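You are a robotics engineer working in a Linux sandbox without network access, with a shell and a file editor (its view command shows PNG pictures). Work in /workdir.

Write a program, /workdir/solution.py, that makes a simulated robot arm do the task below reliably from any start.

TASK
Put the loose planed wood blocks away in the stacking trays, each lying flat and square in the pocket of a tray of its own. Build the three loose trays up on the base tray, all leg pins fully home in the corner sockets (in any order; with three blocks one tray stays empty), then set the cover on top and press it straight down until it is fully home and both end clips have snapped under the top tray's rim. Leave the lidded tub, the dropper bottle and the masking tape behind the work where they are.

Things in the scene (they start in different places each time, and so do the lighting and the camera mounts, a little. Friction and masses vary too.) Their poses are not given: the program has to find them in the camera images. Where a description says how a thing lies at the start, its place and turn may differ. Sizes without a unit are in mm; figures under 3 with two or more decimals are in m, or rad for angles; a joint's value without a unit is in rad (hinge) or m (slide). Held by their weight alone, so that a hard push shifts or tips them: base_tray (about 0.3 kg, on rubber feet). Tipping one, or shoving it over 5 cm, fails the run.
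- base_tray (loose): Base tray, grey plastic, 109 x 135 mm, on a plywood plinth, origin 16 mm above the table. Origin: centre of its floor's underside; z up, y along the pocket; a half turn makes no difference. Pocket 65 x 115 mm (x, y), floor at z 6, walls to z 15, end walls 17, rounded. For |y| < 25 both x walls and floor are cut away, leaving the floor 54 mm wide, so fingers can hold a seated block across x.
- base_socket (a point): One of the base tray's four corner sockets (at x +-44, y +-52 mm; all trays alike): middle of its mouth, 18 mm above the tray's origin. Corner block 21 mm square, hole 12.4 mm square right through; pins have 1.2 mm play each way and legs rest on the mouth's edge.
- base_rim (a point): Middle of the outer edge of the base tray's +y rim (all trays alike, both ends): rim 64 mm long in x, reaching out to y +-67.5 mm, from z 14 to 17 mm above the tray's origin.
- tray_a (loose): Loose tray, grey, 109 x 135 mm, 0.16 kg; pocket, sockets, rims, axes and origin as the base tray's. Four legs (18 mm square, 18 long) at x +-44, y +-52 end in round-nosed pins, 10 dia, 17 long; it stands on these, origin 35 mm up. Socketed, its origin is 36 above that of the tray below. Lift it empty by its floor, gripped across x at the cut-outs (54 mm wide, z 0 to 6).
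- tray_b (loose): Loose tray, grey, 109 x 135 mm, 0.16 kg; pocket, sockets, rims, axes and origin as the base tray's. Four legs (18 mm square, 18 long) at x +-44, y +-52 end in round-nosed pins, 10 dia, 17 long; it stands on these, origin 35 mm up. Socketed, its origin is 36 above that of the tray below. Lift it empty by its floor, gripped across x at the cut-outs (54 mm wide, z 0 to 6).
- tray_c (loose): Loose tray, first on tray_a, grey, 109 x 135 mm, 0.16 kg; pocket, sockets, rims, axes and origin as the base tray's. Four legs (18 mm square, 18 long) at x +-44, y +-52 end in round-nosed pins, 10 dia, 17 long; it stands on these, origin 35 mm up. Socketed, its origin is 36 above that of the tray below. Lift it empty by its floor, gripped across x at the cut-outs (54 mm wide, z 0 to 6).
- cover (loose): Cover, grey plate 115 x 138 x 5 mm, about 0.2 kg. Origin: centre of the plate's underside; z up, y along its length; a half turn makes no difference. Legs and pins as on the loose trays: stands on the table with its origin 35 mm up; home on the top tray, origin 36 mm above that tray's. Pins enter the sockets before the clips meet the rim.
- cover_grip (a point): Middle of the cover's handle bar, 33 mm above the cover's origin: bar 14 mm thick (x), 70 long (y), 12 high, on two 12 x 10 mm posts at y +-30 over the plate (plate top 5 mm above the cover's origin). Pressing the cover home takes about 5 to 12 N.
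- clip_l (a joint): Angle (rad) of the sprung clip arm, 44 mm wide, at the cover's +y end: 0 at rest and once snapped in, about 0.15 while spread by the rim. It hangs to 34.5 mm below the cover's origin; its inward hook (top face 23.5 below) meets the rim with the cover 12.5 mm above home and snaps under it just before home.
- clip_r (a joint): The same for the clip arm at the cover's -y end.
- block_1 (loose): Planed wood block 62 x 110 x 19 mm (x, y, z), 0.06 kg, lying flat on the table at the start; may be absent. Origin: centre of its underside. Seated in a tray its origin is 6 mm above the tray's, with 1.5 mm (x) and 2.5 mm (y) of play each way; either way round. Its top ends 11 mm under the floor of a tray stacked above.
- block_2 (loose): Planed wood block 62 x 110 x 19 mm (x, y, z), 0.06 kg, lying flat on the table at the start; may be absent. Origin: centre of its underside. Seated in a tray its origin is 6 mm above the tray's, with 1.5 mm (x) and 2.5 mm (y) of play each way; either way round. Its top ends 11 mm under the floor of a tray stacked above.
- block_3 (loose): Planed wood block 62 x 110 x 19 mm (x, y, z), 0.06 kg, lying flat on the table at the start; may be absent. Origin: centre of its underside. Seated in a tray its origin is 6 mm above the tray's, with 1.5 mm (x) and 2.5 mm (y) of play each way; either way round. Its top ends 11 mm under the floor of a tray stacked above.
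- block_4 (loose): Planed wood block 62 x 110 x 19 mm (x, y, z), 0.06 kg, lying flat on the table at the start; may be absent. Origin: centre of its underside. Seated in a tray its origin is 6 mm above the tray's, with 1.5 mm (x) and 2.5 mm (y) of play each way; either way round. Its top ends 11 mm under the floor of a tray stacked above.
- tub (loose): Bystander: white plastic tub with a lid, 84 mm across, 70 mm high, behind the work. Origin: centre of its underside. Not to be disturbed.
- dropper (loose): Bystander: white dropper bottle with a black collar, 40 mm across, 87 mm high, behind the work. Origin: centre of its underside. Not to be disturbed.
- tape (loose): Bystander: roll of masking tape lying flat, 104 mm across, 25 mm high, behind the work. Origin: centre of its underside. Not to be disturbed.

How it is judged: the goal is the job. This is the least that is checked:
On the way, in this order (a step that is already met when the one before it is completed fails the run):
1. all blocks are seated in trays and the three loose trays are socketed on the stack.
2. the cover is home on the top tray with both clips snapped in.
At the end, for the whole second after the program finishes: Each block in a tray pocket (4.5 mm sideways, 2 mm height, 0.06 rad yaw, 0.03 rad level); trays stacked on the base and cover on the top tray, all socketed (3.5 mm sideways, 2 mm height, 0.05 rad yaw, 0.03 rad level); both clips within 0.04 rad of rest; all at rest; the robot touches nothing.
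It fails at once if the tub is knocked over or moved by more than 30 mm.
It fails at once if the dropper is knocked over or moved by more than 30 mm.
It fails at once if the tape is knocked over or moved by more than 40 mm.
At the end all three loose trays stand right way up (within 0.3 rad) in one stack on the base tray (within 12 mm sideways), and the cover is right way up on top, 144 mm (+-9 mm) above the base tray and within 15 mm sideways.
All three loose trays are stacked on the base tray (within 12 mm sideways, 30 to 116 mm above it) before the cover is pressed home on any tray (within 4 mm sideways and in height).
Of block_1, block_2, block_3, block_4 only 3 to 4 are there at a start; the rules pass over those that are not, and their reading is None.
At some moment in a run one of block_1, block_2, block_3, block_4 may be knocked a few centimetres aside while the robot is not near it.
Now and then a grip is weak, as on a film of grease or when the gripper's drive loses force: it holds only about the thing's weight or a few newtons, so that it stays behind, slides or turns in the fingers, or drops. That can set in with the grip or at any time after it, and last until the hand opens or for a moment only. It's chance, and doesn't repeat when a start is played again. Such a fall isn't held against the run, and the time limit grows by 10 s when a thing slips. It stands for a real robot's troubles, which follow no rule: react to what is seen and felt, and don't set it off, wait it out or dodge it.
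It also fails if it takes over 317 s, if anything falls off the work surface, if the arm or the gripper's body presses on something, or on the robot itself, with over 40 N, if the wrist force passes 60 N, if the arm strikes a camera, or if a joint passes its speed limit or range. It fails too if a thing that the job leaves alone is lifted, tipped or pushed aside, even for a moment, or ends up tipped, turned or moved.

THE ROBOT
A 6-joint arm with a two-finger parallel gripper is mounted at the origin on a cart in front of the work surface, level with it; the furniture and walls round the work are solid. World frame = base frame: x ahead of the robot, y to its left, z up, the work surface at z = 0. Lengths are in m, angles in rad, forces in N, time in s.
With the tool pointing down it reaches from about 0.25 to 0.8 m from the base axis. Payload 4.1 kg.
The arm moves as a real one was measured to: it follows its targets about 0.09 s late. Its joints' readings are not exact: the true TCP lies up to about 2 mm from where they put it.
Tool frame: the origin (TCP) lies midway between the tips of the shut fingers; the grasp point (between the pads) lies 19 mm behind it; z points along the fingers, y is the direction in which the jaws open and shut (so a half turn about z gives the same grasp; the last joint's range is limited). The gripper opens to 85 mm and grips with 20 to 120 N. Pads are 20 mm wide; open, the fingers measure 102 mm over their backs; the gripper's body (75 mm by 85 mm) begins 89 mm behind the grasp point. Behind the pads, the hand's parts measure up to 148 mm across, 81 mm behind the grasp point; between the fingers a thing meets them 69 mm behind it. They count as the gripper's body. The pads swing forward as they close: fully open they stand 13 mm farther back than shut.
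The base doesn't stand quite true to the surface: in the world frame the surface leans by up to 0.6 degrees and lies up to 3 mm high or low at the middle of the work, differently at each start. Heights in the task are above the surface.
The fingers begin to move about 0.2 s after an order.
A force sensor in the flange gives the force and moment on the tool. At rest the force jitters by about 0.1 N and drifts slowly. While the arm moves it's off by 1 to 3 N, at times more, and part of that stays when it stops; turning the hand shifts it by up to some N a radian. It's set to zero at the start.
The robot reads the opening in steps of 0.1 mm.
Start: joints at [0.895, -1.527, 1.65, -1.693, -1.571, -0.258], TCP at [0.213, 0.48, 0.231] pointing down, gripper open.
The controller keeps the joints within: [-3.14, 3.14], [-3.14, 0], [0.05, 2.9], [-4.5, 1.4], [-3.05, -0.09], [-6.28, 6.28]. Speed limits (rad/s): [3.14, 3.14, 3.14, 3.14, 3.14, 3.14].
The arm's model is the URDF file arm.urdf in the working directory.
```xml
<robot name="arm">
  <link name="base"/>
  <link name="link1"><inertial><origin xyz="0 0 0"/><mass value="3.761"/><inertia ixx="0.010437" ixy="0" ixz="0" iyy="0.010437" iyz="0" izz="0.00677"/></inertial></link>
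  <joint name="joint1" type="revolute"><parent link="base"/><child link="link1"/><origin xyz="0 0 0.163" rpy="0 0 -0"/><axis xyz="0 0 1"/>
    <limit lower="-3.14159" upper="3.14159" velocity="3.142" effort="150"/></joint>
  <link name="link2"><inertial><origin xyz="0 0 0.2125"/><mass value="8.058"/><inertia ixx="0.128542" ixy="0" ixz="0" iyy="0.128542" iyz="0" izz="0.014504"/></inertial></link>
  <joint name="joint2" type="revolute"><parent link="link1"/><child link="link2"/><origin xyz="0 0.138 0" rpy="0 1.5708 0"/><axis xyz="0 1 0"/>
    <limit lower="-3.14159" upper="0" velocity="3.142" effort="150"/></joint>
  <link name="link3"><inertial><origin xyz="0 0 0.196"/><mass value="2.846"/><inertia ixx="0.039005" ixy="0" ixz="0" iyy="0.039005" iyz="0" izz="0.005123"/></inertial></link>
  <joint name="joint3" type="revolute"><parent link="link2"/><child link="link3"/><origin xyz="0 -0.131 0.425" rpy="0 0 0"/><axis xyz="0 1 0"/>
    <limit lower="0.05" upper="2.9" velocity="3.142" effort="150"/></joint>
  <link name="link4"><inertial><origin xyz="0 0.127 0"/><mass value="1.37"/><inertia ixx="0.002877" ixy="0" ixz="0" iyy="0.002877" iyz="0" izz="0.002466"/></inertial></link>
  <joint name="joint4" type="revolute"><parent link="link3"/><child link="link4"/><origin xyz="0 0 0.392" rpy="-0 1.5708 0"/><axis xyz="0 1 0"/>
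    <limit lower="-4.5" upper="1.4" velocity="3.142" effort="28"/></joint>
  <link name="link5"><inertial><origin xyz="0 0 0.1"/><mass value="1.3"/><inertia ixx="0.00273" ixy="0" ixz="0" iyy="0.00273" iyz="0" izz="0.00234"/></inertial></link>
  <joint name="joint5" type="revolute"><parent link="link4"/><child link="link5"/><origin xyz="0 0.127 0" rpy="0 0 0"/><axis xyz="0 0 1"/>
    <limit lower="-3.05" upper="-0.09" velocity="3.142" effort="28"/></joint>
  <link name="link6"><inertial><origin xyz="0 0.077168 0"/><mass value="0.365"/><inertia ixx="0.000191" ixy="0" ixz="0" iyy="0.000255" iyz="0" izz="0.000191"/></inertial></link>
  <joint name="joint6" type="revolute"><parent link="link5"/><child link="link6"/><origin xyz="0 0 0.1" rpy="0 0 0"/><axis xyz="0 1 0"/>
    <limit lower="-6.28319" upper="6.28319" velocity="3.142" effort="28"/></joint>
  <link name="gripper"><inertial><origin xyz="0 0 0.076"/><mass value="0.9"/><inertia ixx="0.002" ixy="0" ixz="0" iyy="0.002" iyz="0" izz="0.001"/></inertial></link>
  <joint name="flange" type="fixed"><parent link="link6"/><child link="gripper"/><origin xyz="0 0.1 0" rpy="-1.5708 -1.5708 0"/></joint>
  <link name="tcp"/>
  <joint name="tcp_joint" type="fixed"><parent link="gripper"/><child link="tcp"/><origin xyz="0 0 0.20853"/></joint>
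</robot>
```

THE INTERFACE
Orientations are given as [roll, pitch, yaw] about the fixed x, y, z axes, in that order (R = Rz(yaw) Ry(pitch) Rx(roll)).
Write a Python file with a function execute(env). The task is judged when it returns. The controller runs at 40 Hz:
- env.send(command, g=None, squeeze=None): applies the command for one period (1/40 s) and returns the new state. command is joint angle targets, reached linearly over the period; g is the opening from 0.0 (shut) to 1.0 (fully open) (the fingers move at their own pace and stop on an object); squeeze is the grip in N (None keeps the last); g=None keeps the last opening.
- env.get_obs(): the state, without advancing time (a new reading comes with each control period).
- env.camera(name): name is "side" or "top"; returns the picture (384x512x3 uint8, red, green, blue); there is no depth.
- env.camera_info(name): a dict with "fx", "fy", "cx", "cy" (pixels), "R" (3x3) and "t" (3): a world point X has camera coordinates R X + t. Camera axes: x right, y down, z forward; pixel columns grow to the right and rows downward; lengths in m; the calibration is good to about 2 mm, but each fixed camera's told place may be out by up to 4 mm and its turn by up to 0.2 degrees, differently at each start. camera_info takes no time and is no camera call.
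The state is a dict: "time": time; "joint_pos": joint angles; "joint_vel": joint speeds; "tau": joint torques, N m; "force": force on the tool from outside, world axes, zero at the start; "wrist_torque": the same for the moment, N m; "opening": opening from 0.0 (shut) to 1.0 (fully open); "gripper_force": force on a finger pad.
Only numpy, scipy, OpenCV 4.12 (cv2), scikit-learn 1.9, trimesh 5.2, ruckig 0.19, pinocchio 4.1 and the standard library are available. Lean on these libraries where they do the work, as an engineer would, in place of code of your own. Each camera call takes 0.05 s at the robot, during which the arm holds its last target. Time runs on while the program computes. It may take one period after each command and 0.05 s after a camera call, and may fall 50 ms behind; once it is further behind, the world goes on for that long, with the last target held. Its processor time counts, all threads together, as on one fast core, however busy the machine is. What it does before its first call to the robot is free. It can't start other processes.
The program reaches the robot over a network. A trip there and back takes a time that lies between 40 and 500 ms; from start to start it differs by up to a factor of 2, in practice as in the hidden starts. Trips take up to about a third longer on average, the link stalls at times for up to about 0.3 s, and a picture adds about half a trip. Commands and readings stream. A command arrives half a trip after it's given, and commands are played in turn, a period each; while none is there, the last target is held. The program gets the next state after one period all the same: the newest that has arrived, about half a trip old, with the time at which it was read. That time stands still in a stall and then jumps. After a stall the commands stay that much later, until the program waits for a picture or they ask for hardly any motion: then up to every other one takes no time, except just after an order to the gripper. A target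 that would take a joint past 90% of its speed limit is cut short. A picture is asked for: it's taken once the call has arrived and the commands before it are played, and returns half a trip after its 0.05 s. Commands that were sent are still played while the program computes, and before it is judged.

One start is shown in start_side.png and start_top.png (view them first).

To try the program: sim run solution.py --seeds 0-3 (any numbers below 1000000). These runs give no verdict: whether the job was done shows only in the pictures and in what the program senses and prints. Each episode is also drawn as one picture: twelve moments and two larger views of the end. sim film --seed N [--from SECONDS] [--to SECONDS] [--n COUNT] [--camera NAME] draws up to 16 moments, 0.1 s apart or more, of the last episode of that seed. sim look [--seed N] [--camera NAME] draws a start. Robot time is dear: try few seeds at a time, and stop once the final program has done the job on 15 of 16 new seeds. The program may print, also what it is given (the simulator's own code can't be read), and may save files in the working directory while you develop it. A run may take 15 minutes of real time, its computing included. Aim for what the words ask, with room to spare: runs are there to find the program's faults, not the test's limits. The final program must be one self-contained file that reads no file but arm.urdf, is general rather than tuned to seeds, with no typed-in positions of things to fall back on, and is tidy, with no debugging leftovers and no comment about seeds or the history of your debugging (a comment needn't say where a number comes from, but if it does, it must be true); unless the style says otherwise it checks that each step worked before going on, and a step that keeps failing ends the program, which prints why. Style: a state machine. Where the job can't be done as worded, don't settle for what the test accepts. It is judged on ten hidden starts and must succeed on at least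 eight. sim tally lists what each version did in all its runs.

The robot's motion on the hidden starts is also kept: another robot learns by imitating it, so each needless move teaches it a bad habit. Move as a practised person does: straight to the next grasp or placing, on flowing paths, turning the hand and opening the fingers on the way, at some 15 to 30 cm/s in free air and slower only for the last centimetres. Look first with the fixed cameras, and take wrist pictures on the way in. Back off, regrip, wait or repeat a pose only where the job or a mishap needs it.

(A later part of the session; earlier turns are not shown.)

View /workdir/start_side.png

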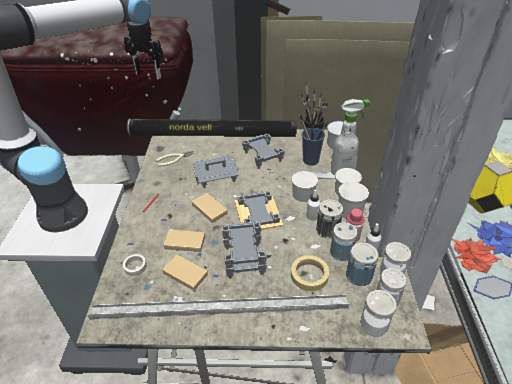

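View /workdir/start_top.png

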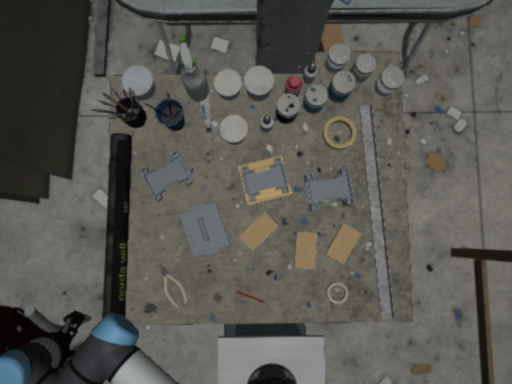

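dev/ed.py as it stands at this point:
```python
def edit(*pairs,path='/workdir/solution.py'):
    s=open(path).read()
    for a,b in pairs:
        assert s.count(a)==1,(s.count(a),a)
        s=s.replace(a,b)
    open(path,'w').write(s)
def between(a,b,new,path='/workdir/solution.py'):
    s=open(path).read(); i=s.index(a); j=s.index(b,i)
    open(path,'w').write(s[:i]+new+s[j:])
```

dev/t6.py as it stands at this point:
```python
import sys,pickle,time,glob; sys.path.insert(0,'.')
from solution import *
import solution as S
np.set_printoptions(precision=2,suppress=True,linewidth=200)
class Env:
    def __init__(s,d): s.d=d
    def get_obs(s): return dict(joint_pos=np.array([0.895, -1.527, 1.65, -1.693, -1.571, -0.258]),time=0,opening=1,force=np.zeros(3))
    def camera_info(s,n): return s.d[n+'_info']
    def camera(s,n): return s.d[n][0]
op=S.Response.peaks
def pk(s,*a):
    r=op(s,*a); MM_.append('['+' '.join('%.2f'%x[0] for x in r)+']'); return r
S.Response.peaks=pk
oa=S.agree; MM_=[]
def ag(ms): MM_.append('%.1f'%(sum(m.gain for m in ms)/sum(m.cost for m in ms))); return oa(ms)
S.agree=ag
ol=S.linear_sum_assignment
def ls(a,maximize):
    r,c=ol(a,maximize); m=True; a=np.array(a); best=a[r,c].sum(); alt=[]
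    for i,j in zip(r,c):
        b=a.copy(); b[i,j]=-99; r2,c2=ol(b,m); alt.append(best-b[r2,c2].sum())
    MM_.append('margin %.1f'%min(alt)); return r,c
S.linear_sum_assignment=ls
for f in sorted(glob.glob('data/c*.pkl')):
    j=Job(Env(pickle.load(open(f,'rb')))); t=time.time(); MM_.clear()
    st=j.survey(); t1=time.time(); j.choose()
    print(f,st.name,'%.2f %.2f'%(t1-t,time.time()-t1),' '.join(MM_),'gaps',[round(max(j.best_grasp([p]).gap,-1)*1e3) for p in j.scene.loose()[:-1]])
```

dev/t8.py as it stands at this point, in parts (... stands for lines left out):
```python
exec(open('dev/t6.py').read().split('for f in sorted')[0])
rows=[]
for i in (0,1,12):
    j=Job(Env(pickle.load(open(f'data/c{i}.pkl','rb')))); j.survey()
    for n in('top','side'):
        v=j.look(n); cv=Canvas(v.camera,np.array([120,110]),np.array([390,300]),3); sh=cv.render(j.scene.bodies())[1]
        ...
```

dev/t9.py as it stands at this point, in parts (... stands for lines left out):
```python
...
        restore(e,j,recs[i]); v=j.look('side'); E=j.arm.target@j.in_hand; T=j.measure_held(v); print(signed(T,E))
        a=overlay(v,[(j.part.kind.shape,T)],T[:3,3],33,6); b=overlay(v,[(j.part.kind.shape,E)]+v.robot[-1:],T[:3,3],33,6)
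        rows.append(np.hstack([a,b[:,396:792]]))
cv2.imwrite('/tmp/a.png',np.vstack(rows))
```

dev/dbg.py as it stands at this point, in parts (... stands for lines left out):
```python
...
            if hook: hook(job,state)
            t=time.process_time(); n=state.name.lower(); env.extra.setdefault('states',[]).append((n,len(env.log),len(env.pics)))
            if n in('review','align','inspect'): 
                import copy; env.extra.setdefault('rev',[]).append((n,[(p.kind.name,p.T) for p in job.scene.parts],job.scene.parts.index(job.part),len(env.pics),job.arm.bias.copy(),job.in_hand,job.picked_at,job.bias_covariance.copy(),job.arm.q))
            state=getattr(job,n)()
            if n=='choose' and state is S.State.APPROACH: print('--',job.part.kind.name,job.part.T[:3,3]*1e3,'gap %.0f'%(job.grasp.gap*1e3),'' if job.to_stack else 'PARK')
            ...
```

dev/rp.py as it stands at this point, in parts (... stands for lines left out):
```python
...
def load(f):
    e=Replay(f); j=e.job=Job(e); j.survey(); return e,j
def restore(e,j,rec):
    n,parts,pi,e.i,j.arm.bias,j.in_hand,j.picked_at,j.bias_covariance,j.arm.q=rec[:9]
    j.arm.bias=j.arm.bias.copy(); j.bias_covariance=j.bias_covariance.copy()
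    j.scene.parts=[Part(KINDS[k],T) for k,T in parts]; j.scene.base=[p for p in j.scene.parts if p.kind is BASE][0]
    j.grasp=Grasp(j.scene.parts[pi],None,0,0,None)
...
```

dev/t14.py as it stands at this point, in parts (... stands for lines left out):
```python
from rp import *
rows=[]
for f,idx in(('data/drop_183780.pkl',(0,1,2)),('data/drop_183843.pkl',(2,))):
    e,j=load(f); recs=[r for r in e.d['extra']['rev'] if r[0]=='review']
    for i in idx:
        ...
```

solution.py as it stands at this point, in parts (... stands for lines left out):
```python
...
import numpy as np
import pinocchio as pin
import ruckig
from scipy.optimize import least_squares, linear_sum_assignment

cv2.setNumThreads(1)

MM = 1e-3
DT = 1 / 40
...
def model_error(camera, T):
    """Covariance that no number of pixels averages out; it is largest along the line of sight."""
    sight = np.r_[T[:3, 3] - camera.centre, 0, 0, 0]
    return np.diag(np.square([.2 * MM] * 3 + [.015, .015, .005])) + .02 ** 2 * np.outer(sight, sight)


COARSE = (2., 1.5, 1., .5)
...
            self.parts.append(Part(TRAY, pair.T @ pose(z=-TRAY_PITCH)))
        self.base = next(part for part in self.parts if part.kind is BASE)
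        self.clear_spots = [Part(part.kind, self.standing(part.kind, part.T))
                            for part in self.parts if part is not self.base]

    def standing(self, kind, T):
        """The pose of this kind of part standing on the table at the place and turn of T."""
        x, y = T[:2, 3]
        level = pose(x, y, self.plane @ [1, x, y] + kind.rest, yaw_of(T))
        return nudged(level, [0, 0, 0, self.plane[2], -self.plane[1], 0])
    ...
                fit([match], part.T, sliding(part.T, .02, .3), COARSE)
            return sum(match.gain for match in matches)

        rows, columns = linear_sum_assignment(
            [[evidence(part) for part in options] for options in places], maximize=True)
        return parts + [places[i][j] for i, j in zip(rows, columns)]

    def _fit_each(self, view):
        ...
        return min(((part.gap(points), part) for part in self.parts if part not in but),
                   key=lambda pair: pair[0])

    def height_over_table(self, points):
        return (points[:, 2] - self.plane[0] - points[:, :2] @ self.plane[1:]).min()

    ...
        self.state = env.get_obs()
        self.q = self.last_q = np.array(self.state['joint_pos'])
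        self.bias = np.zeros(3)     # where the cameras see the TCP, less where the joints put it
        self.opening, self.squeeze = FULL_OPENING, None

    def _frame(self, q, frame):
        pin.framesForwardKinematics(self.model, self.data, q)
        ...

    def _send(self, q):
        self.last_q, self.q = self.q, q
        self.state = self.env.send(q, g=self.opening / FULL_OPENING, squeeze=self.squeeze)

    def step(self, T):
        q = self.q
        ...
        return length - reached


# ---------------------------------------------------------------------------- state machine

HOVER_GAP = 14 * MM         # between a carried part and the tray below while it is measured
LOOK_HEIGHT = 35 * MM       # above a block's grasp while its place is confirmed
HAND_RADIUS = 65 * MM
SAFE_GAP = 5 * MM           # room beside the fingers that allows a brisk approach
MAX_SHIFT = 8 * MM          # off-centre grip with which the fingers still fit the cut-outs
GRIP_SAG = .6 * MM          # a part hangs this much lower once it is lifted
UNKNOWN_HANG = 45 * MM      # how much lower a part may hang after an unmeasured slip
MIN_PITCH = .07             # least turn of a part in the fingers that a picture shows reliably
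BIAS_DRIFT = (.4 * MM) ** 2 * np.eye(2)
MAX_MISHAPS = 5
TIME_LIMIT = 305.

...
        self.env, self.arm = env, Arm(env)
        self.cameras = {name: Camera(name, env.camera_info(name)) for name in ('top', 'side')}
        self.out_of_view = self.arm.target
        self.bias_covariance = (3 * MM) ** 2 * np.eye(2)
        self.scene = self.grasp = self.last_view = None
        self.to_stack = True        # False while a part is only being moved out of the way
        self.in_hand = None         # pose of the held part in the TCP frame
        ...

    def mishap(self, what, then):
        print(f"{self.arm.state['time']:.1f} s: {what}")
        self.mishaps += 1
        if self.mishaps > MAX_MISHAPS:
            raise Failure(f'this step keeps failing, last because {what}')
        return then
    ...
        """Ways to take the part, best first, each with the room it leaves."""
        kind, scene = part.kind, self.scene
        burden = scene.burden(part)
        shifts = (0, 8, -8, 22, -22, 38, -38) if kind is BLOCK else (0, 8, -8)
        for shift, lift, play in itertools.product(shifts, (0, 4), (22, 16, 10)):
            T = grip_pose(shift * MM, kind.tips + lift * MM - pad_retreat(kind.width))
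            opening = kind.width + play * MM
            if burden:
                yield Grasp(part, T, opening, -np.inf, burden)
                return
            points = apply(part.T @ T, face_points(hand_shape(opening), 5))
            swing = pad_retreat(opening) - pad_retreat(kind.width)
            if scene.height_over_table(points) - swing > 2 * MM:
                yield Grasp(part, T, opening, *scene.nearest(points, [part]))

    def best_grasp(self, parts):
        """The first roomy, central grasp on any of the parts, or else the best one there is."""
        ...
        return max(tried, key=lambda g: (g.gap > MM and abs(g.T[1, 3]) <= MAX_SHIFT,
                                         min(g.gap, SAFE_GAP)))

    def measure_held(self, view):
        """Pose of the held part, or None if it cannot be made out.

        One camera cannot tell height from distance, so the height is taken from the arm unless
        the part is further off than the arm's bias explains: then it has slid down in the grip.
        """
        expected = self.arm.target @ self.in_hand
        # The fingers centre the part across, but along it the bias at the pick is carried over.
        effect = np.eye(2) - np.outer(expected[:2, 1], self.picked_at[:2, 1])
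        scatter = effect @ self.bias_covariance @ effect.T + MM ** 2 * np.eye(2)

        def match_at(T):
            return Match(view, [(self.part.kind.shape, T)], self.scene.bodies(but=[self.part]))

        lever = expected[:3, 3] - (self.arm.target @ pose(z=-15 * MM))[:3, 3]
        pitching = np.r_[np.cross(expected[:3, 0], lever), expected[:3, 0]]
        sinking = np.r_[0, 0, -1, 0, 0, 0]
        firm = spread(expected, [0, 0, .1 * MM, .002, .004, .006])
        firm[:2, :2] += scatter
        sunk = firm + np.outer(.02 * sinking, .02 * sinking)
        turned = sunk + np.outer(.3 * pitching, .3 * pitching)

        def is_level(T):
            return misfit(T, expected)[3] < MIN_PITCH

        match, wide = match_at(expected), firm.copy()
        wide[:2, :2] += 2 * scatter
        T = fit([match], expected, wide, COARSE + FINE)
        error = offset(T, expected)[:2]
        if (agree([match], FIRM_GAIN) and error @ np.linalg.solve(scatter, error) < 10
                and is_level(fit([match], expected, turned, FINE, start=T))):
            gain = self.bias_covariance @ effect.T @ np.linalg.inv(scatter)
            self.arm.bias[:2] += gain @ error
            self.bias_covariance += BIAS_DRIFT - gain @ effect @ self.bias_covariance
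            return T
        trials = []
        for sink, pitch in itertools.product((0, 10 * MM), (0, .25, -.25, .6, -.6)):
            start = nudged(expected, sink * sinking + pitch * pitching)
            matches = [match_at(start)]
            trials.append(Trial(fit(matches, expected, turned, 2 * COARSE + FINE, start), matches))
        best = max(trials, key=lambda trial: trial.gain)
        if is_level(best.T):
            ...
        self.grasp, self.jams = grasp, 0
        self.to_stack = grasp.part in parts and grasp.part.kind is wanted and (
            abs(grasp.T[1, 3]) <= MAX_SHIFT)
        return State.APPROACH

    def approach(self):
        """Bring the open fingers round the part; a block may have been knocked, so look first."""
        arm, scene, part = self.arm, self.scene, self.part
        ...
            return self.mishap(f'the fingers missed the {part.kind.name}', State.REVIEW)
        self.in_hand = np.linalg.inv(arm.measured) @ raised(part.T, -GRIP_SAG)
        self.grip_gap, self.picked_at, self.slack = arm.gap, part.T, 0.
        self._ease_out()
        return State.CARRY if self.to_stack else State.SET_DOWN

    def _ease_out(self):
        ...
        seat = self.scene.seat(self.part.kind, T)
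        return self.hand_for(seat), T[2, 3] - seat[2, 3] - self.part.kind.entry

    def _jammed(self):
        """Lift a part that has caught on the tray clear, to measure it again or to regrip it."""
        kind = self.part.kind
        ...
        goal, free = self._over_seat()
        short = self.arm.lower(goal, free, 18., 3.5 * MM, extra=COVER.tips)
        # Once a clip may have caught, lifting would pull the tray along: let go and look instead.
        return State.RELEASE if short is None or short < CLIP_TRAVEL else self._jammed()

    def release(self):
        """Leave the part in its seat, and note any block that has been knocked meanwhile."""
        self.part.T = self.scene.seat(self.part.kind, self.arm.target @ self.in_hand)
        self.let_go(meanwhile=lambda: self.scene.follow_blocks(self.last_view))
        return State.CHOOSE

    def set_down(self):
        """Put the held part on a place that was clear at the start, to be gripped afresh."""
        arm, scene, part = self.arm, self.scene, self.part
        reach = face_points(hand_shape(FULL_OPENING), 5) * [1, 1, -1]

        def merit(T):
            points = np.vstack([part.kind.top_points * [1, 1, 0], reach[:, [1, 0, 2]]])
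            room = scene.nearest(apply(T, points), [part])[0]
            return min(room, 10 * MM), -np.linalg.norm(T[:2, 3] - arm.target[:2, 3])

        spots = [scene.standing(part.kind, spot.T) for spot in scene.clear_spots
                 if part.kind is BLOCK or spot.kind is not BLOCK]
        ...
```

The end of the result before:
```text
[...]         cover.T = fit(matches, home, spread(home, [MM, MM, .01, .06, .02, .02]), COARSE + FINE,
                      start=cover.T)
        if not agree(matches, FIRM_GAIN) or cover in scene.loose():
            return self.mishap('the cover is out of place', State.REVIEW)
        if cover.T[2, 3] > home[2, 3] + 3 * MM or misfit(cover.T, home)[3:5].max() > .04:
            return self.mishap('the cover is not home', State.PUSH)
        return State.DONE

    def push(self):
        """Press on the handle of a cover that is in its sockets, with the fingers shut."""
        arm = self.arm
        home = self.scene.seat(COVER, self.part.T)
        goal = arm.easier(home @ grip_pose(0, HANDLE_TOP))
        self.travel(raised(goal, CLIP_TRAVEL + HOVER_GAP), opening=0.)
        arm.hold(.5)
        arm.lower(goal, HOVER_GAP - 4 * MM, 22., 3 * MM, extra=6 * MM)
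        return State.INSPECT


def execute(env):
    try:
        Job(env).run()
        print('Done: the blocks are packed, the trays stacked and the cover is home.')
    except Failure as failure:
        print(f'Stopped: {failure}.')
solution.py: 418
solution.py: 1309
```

```bash
cd /workdir; cat > dev/t15.py <<'E'
exec(open('dev/t6.py').read().split('op=S.Resp')[0])
from multiprocessing import Pool
def one(i):
    j=Job(Env(pickle.load(open(f'data/c{i}.pkl','rb')))); j.survey(); c=j.cameras['top']
    pts=[apply(p.T@grip_pose(0,0),corners(hand_shape(p.kind.width+.022)))[:,:2][corners(hand_shape(p.kind.width+.022))[:,2]>-.02] for p in j.scene.loose()]
    return plan_view(c,c.plate,.015),np.vstack(pts),[p.outline[:,:2] for p in j.scene.parts]
with Pool(4) as pool: o=pool.map(one,range(20))
im=cv2.resize(np.mean([x[0] for x in o],0)*1.6,None,fx=7,fy=7,interpolation=cv2.INTER_CUBIC)[...,::-1].clip(0,255).astype(np.uint8).copy()
px=lambda p:((p-GRID[0,0])/CELL*7+3)[:,::-1].astype(np.int32)
for x in o:
    for P in x[2]: cv2.polylines(im,[cv2.convexHull(px(P))],True,(255,200,0),1)
for x in o:
    for p in px(x[1]): cv2.circle(im,tuple(p.tolist()),2,(0,0,255),-1)
cv2.imwrite('/tmp/a.png',im)
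E
OMP_NUM_THREADS=1 python dev/t15.py
```

View /tmp/a.png

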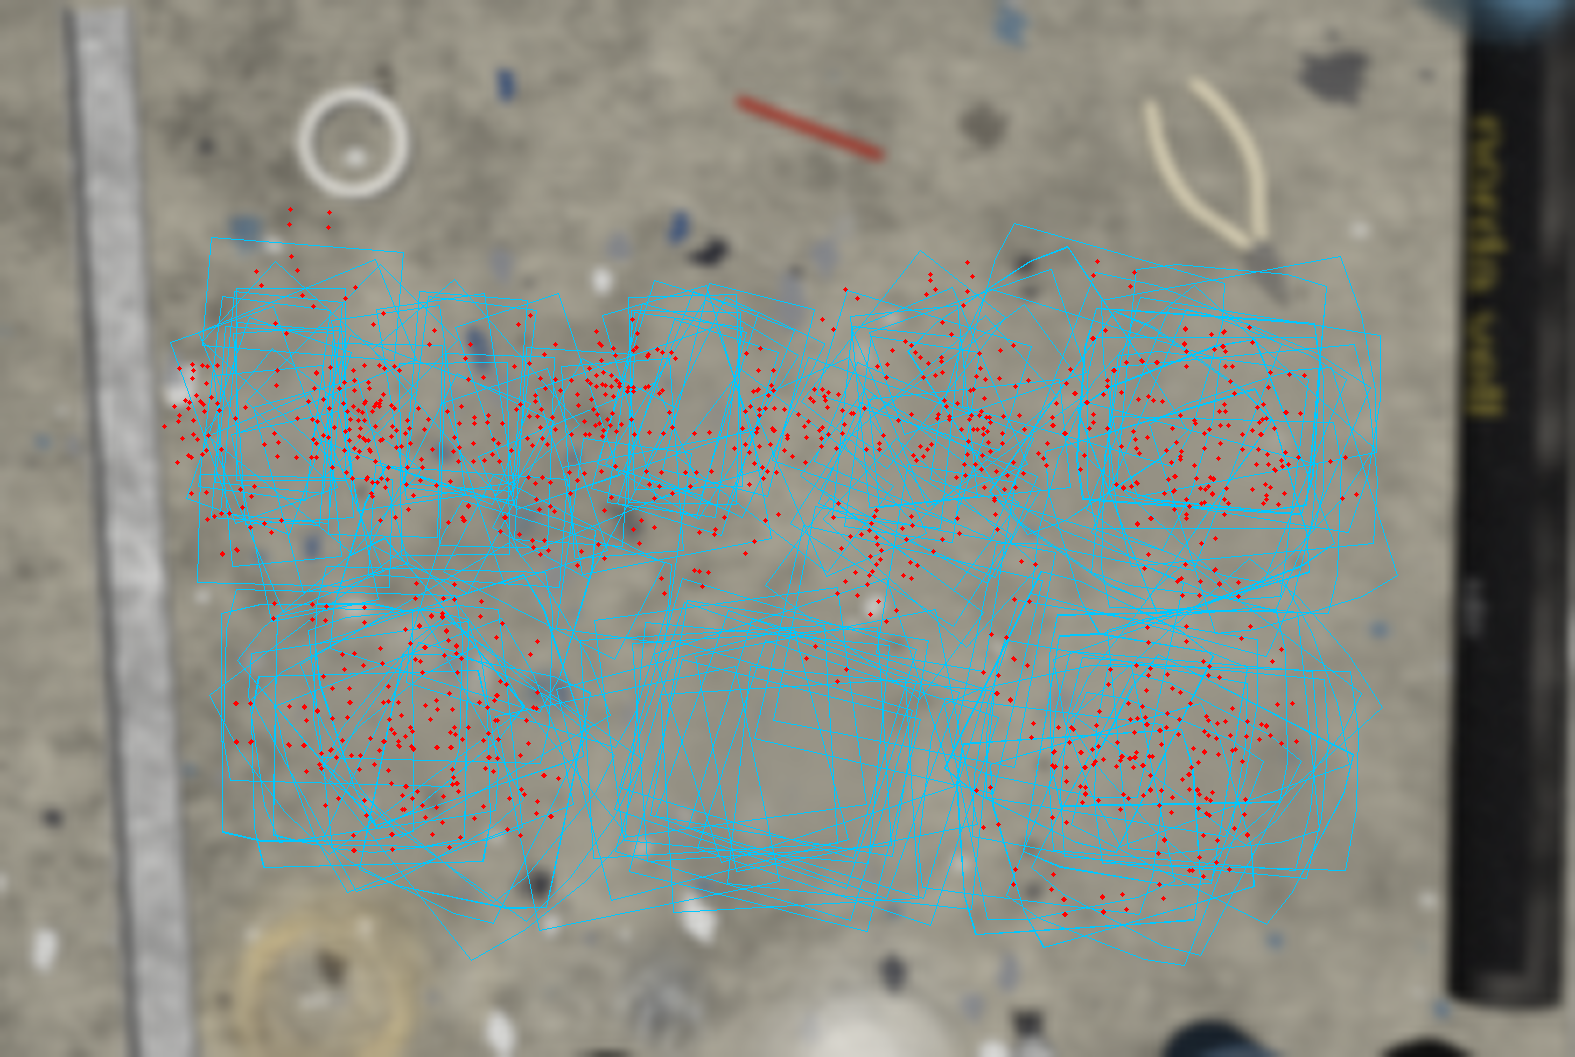

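```bash
cd /workdir; python - <<'E'
import sys; sys.path.insert(0,'dev')
from ed import *
between("    def measure_held","    # States",'''    def measure_held(self, view):
        """Pose of the held part, or None if it cannot be made out.

        One camera cannot tell height from distance, so the height is taken from the arm, unless
        the part looks nearer than the arm's bias explains: then it has slid down in the grip.
        """
        expected = self.arm.target @ self.in_hand
        scatter = self.bias.scatter(expected, self.picked_at)
        lever = expected[:3, 3] - (self.arm.target @ pose(z=-15 * MM))[:3, 3]
        pitching = np.r_[np.cross(expected[:3, 0], lever), expected[:3, 0]]
        sinking = np.r_[0, 0, -1, 0, 0, 0]
        in_plan = np.pad(scatter, (0, 4))
        firm = in_plan + spread(expected, [0, 0, .1 * MM, .002, .004, .006])
        sunk = firm + np.outer(.02 * sinking, .02 * sinking)
        turned = sunk + np.outer(.3 * pitching, .3 * pitching)

        def trial(prior, start, softenings):
            others = self.scene.bodies(but=[self.part])
            matches = [Match(view, [(self.part.kind.shape, start)], others)]
            return Trial(fit(matches, expected, prior, softenings, start), matches)

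        def is_level(T):
            return misfit(T, expected)[3] < MIN_PITCH

        best = trial(firm + 2 * in_plan, expected, COARSE + FINE)
        error, towards = offset(best.T, expected)[:2], (view.camera.centre - expected[:3, 3])[:2]
        if (agree(best.matches, FIRM_GAIN)
                and error @ towards < 3 * np.sqrt(towards @ scatter @ towards)
                and is_level(fit(best.matches, expected, turned, FINE, best.T))):
            self.lesson = expected, self.picked_at, error
            return best.T
        best = max((trial(turned, nudged(expected, sink * sinking + pitch * pitching), 2 * COARSE)
                    for sink in (0, 10 * MM) for pitch in (0, .25, -.25, .6, -.6)),
                   key=lambda rival: rival.gain)
        best = trial(turned, best.T, FINE)
        if is_level(best.T):
            best = trial(sunk, best.T, FINE)
        return best.T if agree(best.matches, FIRM_GAIN) else None

''')
between("    def _jammed","    def press",'''    def _jammed(self, short):
        """Lift a part that has caught on the tray clear, to measure it again or to regrip it."""
        arm, kind = self.arm, self.part.kind
        # Caught above the tray's top, it hangs lower than was thought, further along the sight line.
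        T = arm.target @ self.in_hand
        lower_by = max(short - kind.entry + MM, 0)
        T[:3, 3] = self.cameras['side'].slide(T[:3, 3], T[2, 3] - lower_by)
        self.in_hand = np.linalg.inv(arm.target) @ T
        arm.rise(HOVER_GAP + max(kind.entry - short, 0))
        self.jams += 1
        return self.mishap(f'the {kind.name} caught on the tray below',
                           State.ALIGN if self.jams < 2 else State.SET_DOWN)

    def insert(self):
        """Lower a block into the pocket, or a tray into the sockets."""
        goal, free = self._over_seat()
        short = self.arm.lower(raised(goal, .5 * MM), free, 8., 4 * MM, past=free + 6 * MM)
        if short is None or short < self.part.kind.entry / 2:
            return State.RELEASE
        return self._jammed(short)

''')
edit(("short < CLIP_TRAVEL else self._jammed()","short < CLIP_TRAVEL else self._jammed(short)"),
("""        self.let_go(meanwhile=""","""        if self.lesson and not self.troubled:
            self.arm.bias[:2] += self.bias.learn(*self.lesson)
        self.let_go(meanwhile="""),
("        self.bias_covariance = (3 * MM) ** 2 * np.eye(2)\n","        self.bias = BiasFilter()\n        self.lesson = None          # what the held part says about the bias, if it then fits\n        self.troubled = False       # whether there has been a mishap with this grip\n"),
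("        self.mishaps += 1\n","        self.mishaps, self.troubled = self.mishaps + 1, True\n"),
("        self._ease_out()\n","        self.lesson, self.troubled = None, part.fallen\n        self._ease_out()\n"),
("BIAS_DRIFT = (.4 * MM) ** 2 * np.eye(2)\n",""),
("# ---------------------------------------------------------------------------- state machine",'''class BiasFilter:
    """Kalman filter for the arm's bias in plan, from where carried parts are seen to be."""

    def __init__(self):
        self.covariance = (3 * MM) ** 2 * np.eye(2)

    @staticmethod
    def _effect(held, picked):
        """The fingers centre a part across, but along it the bias at the pick is carried over."""
        return np.eye(2) - np.outer(held[:2, 1], picked[:2, 1])

    def scatter(self, held, picked):
        """Covariance of the place of a part that was picked at one pose and is held at another."""
        effect = self._effect(held, picked)
        return effect @ self.covariance @ effect.T + MM ** 2 * np.eye(2)

    def learn(self, held, picked, error):
        """The change of bias that follows from seeing the part off by this error."""
        effect = self._effect(held, picked)
        gain = self.covariance @ effect.T @ np.linalg.inv(self.scatter(held, picked))
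        self.covariance += (.4 * MM) ** 2 * np.eye(2) - gain @ effect @ self.covariance
        return gain @ error


# ---------------------------------------------------------------------------- state machine'''),
("""        self.state = self.env.send(q, g=self.opening / FULL_OPENING, squeeze=self.squeeze)
""","""        order, self.ordered = self.opening != self.ordered, self.opening
        self.state = self.env.send(q, g=self.opening / FULL_OPENING if order else None,
                                   squeeze=self.squeeze if order else None)
"""),
("        self.opening, self.squeeze = FULL_OPENING, None\n","        self.opening = self.ordered = FULL_OPENING\n        self.squeeze = None\n"),
("""        reach = face_points(hand_shape(FULL_OPENING), 5) * [1, 1, -1]

        def merit(T):
            points = np.vstack([part.kind.top_points * [1, 1, 0], reach[:, [1, 0, 2]]])
            room = scene.nearest(apply(T, points), [part])[0]
            return min(room, 10 * MM), -np.linalg.norm(T[:2, 3] - arm.target[:2, 3])
""","""        hand = face_points(hand_shape(part.kind.width + PLAYS[0]), 5)
        points = np.vstack([part.kind.top_points * [1, 1, 0],
                            apply(grip_pose(0, part.kind.tips), hand)])

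        def merit(T):
            room = scene.nearest(apply(T, points), [part])[0]
            still_in_way = not self.to_stack and np.linalg.norm((T - self.picked_at)[:2, 3]) < .02
            return not still_in_way, min(room, 10 * MM), -np.linalg.norm((T - arm.target)[:2, 3])
"""),
("""        shifts = (0, 8, -8, 22, -22, 38, -38) if kind is BLOCK else (0, 8, -8)
        for shift, lift, play in itertools.product(shifts, (0, 4), (22, 16, 10)):
            T = grip_pose(shift * MM, kind.tips + lift * MM - pad_retreat(kind.width))
            opening = kind.width + play * MM
""","""        shifts = [0, MAX_SHIFT, -MAX_SHIFT] + ([.022, -.022, .038, -.038] if kind is BLOCK else [])
        for shift, lift, play in itertools.product(shifts, (0, 4 * MM), PLAYS):
            T = grip_pose(shift, kind.tips + lift - pad_retreat(kind.width))
            opening = kind.width + play
"""),
("""                yield Grasp(part, T, opening, *scene.nearest(points, [part]))
""","""                gap, obstacle = scene.nearest(points, [part])
                if not scene.in_work_area(points[points[:, 2] < points[:, 2].min() + 20 * MM]):
                    gap = min(gap, SAFE_GAP - play / 10)    # amid unknown clutter: narrow and slow
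                yield Grasp(part, T, opening, gap, obstacle)
"""),
("MAX_SHIFT = 8","PLAYS = 22 * MM, 16 * MM, 10 * MM   # how much wider than a part the fingers may open\nMAX_SHIFT = 8"),
("""                            for part in self.parts if part is not self.base]
""","""                            for part in self.parts if part is not self.base]
        fingers = apply(grip_pose(0, 0), corners(boxes(ROBOT, (-20, 20, 0, 58, 0, 0))))
        self.work_area = Delaunay(np.vstack([[*part.outline, *apply(part.T, fingers)]
                                             for part in self.parts])[:, :2])
"""),
("    def height_over_table",'''    def in_work_area(self, points):
        """Whether the points are over the space that the parts and their grips had at the start."""
        return (self.work_area.find_simplex(points[:, :2]) >= 0).all()

    def height_over_table'''),
("linear_sum_assignment\n\ncv2","linear_sum_assignment\nfrom scipy.spatial import Delaunay\n\ncv2"),
("""        return State.APPROACH

    def approach""","""        if not self.to_stack:
            return self.mishap(f'the {self.part.kind.name} has to be moved first', State.APPROACH)
        return State.APPROACH

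    def approach"""),
("""    return np.diag(np.square([.2 * MM] * 3 + [.015, .015, .005])) + .02 ** 2 * np.outer(sight, sight)
""","""    floor = np.diag(np.square([.2 * MM] * 3 + [.015, .015, .005]))
    return floor + np.outer(.02 * sight, .02 * sight)
"""),
("# Caught above the tray's top, it hangs lower than was thought, further along the sight line.","# If it caught early, it hangs lower than was thought, further along the line of sight."),
)
edit(("job.bias_covariance.copy()","job.bias.covariance.copy()"),path='dev/dbg.py')
edit(("j.picked_at,j.bias_covariance,","j.picked_at,j.bias.covariance,"),("; j.bias_covariance=j.bias_covariance.copy()",""),path='dev/rp.py')
E
cat > dev/t16.py <<'E'
from rp import *
e,j=load('data/drop_183843.pkl'); recs=[r for r in e.d['extra']['rev'] if r[0]=='review']
restore(e,j,recs[2]); e.i+=2; V=[j.look(n) for n in j.cameras]
try: print(j._account_for_parts(V,True),j.part.T)
except Failure as f: print(f)
e,j=load('data/drop_183780.pkl'); recs=[r for r in e.d['extra']['rev'] if r[0]=='review']
for r in recs:
    restore(e,j,r); print(j._account_for_parts([j.look(n) for n in j.cameras],False) is None,j._account_for_parts([j.look(n) for n in j.cameras],True),j.choose(),j.part.kind.name,j.grasp.gap)
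E
OMP_NUM_THREADS=1 python dev/t16.py; OMP_NUM_THREADS=1 python dev/t6.py | sed 's/\[.*gaps//' ; awk 'length>100{print FILENAME": "FNR}' solution.py
```

```bash
cd /workdir; time sim run dev/dbg.py --seeds 11-14 | grep -v "^    --"
```

```text
the tray has fallen over and cannot be righted
False None State.APPROACH tray 0.05472212646000307
False None State.APPROACH tray 0.006560606069429615
False None State.APPROACH cover 0.006270804149460345
data/c0.pkl CHOOSE 1.55 0.01  [37, 36, 13, 14, 61, 67, 21]
data/c1.pkl CHOOSE 1.56 0.01  [16, 36, 39, 39, 34, 69, 21]
data/c10.pkl CHOOSE 1.53 0.01  [60, 61, 9, 46, 83, 56, 21]
data/c11.pkl CHOOSE 1.41 0.01  [36, 45, 58, 52, 45, 21]
data/c12.pkl CHOOSE 1.54 0.01  [35, 22, 24, 27, 71, 55, 21]
data/c13.pkl CHOOSE 1.42 0.01  [44, 28, 25, 39, 21, 23]
data/c14.pkl CHOOSE 1.68 0.01  [15, 25, 31, 20, 79, 52, 21]
data/c15.pkl CHOOSE 1.49 0.01  [96, 65, 44, 88, 51, 21]
data/c16.pkl CHOOSE 1.48 0.01  [28, 46, 5, 64, 21, 88]
data/c17.pkl CHOOSE 1.49 0.01  [14, 14, 40, 17, 61, 34, 21]
data/c18.pkl CHOOSE 1.54 0.01  [6, 10, 38, 26, 64, 56, 21]
data/c19.pkl CHOOSE 1.55 0.01  [26, 21, 16, 29, 64, 67, 21]
data/c2.pkl CHOOSE 1.46 0.01  [15, 39, 19, 34, 40, 21]
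data/c3.pkl CHOOSE 1.38 0.01  [54, 46, 39, 64, 67, 21]
data/c4.pkl CHOOSE 1.56 0.22  [7, 6, 3, 16, 36, 63, 21]
data/c5.pkl CHOOSE 1.47 0.01  [9, 53, 23, 64, 60, 21]
data/c6.pkl CHOOSE 1.48 0.01  [39, 2, 27, 61, 53, 21]
data/c7.pkl CHOOSE 1.44 0.01  [19, 16, 21, 37, 81, 55, 21]
data/c8.pkl CHOOSE 1.58 0.01  [25, 11, 31, 24, 51, 24, 21]
data/c9.pkl CHOOSE 1.43 0.01  [39, 41, 60, 80, 44, 21]
```

```text
seed 11: ran (62.0 s, 2.53 s of it while the program computed)
  peaks (forces smoothed over 0.04 s; joint_speed as a share of its limit): {'wrist_N': 32.31, 'joint_speed': 0.46}
  printed:
      0.5 survey ts10.3 ts14.3 ts12.1 ts22.8 ts19.2 ts16.8 ts6.4 
      8.2 align s34.0 held[ 0.5 -2.   0.   0.  -0.3 -0.2] bias[0. 0.] 
    file /workdir/data/run_194855.pkl
     10.1 insert short=None Fmax[-1.   0.6 -0.7] 
     15.4 align s19.0 held[-0.8 -0.2  0.  -0.  -0.2 -0.1] bias[-0.4  0.2] 
     17.5 insert short=None Fmax[ 0.6 -0.6  0.7] 
     23.8 align s28.4 held[-0.2  1.3 -0.   0.1 -0.3  1.9] bias[-0.8  0.3] 
     25.7 insert short=None Fmax[-0.7 -1.2 -0.6] 
     30.9 align s13.0 held[-0.1  0.2  0.   0.  -0.3 11.5] bias[-1.  -0.9] 
     33.1 insert short=None Fmax[1.  2.3 1.1] 
     39.6 align s35.9 held[-0.  -1.2  0.   0.  -0.2  1.7] bias[-1.  -0.8] 
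     41.6 insert short=None Fmax[0.5 0.6 0.5] 
     47.6 align s20.5 held[ 0.4  0.1 -0.  -0.   0.2  2. ] bias[-1.  -0.3] 
     49.7 insert short=None Fmax[ 0.7  0.8 -1.1] 
     55.4 align s23.6 held[ 0.4 -0.9  0.   0.  -0.3  1.4] bias[-0.8 -0.3] 
     59.1 press short=0.0 Fmax[-10.5   0.7  33.3] 
     60.5 inspect insp[-0.5 -0.2  0.8 -0.4 -5.1  0.8] s14.4 
    DONE
seed 12: ran (62.83 s, 1.89 s of it while the program computed)
  peaks (forces smoothed over 0.04 s; joint_speed as a share of its limit): {'wrist_N': 35.95, 'joint_speed': 0.57}
  printed:
      0.6 survey ts9.3 ts16.1 ts25.5 ts20.6 ts7.7 ts5.3 ts7.8 
      8.3 align s25.4 held[-0.   1.1  0.   0.1 -0.3  0.2] bias[0. 0.] 
    file /workdir/data/run_194856.pkl
     10.1 insert short=None Fmax[-0.6 -0.5  0.7] 
     15.3 align s13.4 held[ 0.8  1.   0.   0.1 -0.1  4.1] bias[0.5 1.2] 
     17.4 insert short=None Fmax[0.7 0.9 0.9] 
     23.4 align s37.8 held[-0.7  0.5  0.   0.  -0.1  1.4] bias[0.3 0.4] 
     25.4 insert short=None Fmax[0.6 0.9 0.9] 
     30.8 align s15.8 held[ 0.5 -0.4  0.   0.1 -0.1  2.6] bias[0.2 0.6] 
     33.1 insert short=None Fmax[ 0.6 -1.  -0.7] 
     40.4 align s31.9 held[-0.7  0.4  0.   0.  -0.3 -0.7] bias[0.  0.8] 
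     42.4 insert short=None Fmax[0.7 0.8 0.9] 
     47.9 align s17.3 held[ 0.1 -0.7  0.   0.  -0.1  3.6] bias[-0.1  1. ] 
     50.2 insert short=None Fmax[ 0.7  0.8 -0.8] 
     55.9 align s10.2 held[-0.4  0.8  0.   0.1 -0.   1.9] bias[-0.1  1. ] 
     60.0 press short=-0.0 Fmax[-11.8   1.7  37.5] 
     61.4 inspect insp[ 0.3  0.1  0.5 -0.3  4.5  0.9] s9.7 
    DONE
seed 13: ran (71.59 s, 2.87 s of it while the program computed)
  peaks (forces smoothed over 0.04 s; joint_speed as a share of its limit): {'wrist_N': 34.41, 'joint_speed': 0.45}
  printed:
      0.5 survey ts7.6 ts17.4 ts31.5 ts22.3 ts13.1 ts8.0 ts9.4 ts5.7 
      8.3 align s22.2 held[-3.   1.   0.  -0.   0.1 -0.2] bias[0. 0.] 
    file /workdir/data/run_194861.pkl
     10.1 insert short=None Fmax[-1.  -0.6 -0.8] 
     15.8 align s16.0 held[ 0.3  0.4  0.   0.  -0.1 -0.7] bias[ 2.6 -0.2] 
     17.9 insert short=None Fmax[-1.3  0.7  0.8] 
     24.2 align s25.1 held[-0.1 -0.3  0.   0.   0.1 -1.6] bias[ 2.8 -0. ] 
     26.1 insert short=None Fmax[-0.6 -0.7  1.3] 
     31.6 align s14.0 held[0.2 0.2 0.  0.1 0.2 1.1] bias[2.8 0.2] 
     33.7 insert short=None Fmax[ 0.7  1.  -0.7] 
     40.0 align s27.2 held[-0.2 -0.6  0.  -0.   0.2 -0.5] bias[2.9 0.2] 
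     41.9 insert short=None Fmax[-0.6 -0.8  1.1] 
     47.4 align s15.5 held[ 0.4 -0.4 -0.   0.1  0.3 -0.3] bias[2.9 0.5] 
     49.5 insert short=None Fmax[ 0.9 -0.8  0.9] 
     56.2 align s25.3 held[-0.5 -0.8  0.  -0.1  0.3 -2.3] bias[2.9 0.4] 
     58.2 insert short=None Fmax[-1.1  0.6  0.7] 
     63.7 align s17.9 held[ 0.1 -0.9  0.  -0.1 -0.4  1.2] bias[3.  0.8] 
     68.6 press short=0.0 Fmax[-10.7   1.5  35.7] 
     69.9 inspect insp[-0.2 -0.   0.7 -9.1 -7.8  5.5] s20.9 
    DONE
seed 14: ran (84.95 s, 3.52 s of it while the program computed)
  peaks (forces smoothed over 0.04 s; joint_speed as a share of its limit): {'wrist_N': 33.67, 'joint_speed': 0.53}
  printed:
      0.7 survey ts6.7 ts10.5 ts14.0 ts10.9 ts12.1 ts5.5 ts6.7 ts4.8 
      9.2 align s23.1 held[ 0.4 -1.3  0.  -0.1  0.4  2.9] bias[0. 0.] 
    file /workdir/data/run_194848.pkl
     11.6 insert short=None Fmax[-0.7  0.5 -0.7] 
     17.4 align s13.1 held[-0.5 -0.9  0.   0.  -0.  -0.2] bias[-0.9  1. ] 
     19.8 insert short=None Fmax[ 0.7 -0.8 -0.6] 
    24.9 s: the block slipped out of the fingers
     26.8 review ts7.5 s6.2 [find block flat True [432.6 -22.9  -1.2  -1.8   2.2]] ts7.5 ts14.9 ts10.0 ts9.4 ts5.2 ts4.7 
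     29.1 approach s5.6 s7.7 s8.5 
     30.1 grip s6.4 s14.4 59.9
     32.5 align s18.1 held[-0.5 -2.2 -0.  -0.1 -0.2 -0.8] bias[-1.   2.2] 
     34.6 insert short=None Fmax[ 0.9  0.7 -0.7] 
     35.0 release s5.8 s6.3 seatF 0.6 
     40.4 align s17.3 held[ 1.   0.5  0.  -0.  -0.3 -2.5] bias[-1.3  0.7] 
     42.8 insert short=None Fmax[ 0.7 -0.6 -0.9] 
    45.6 s: a block has been knocked aside
     45.6 approach s8.0 s0.0 s5.4 [find block flat True [ 443.2 -106.7   -1.    -1.8    2.2]] 
     47.8 approach s8.1 s7.6 
     48.6 grip s5.0 s12.9 59.9
     51.0 align s21.9 held[ 0.2 -0.5 -0.  -0.1 -0.4  2. ] bias[-1.   0.9] 
     53.3 insert short=None Fmax[0.9 0.7 1.1] 
     53.6 release s6.2 seatF 0.5 
     59.0 align s17.2 held[ 0.5  0.1  0.  -0.  -0.4 -3.1] bias[-1.   0.7] 
     61.6 insert short=None Fmax[0.8 0.8 0.6] 
     68.6 align s16.7 held[-0.1 -0.1 -0.  -0.1 -0.5  3.2] bias[-0.8  0.7] 
     70.9 insert short=None Fmax[-0.7  0.8  0.6] 
     77.0 align s17.8 held[ 0.7  1.1  0.   0.1 -0.5 -2. ] bias[-0.9  0.7] 
     81.8 press short=0.6 Fmax[-10.6   2.   34.3] 
     83.3 inspect insp[ 0.2 -0.   1.9 13.6 -2.9  3.6] s15.5 
    DONE
seed 11 drawn, picture: /workdir/pics/film_38_11.png
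seed 12 drawn, picture: /workdir/pics/film_38_12.png
seed 13 drawn, picture: /workdir/pics/film_38_13.png
seed 14 drawn, picture: /workdir/pics/film_38_14.png
4 run

real	2m9.180s
user	0m0.035s
sys	0m0.001s
```

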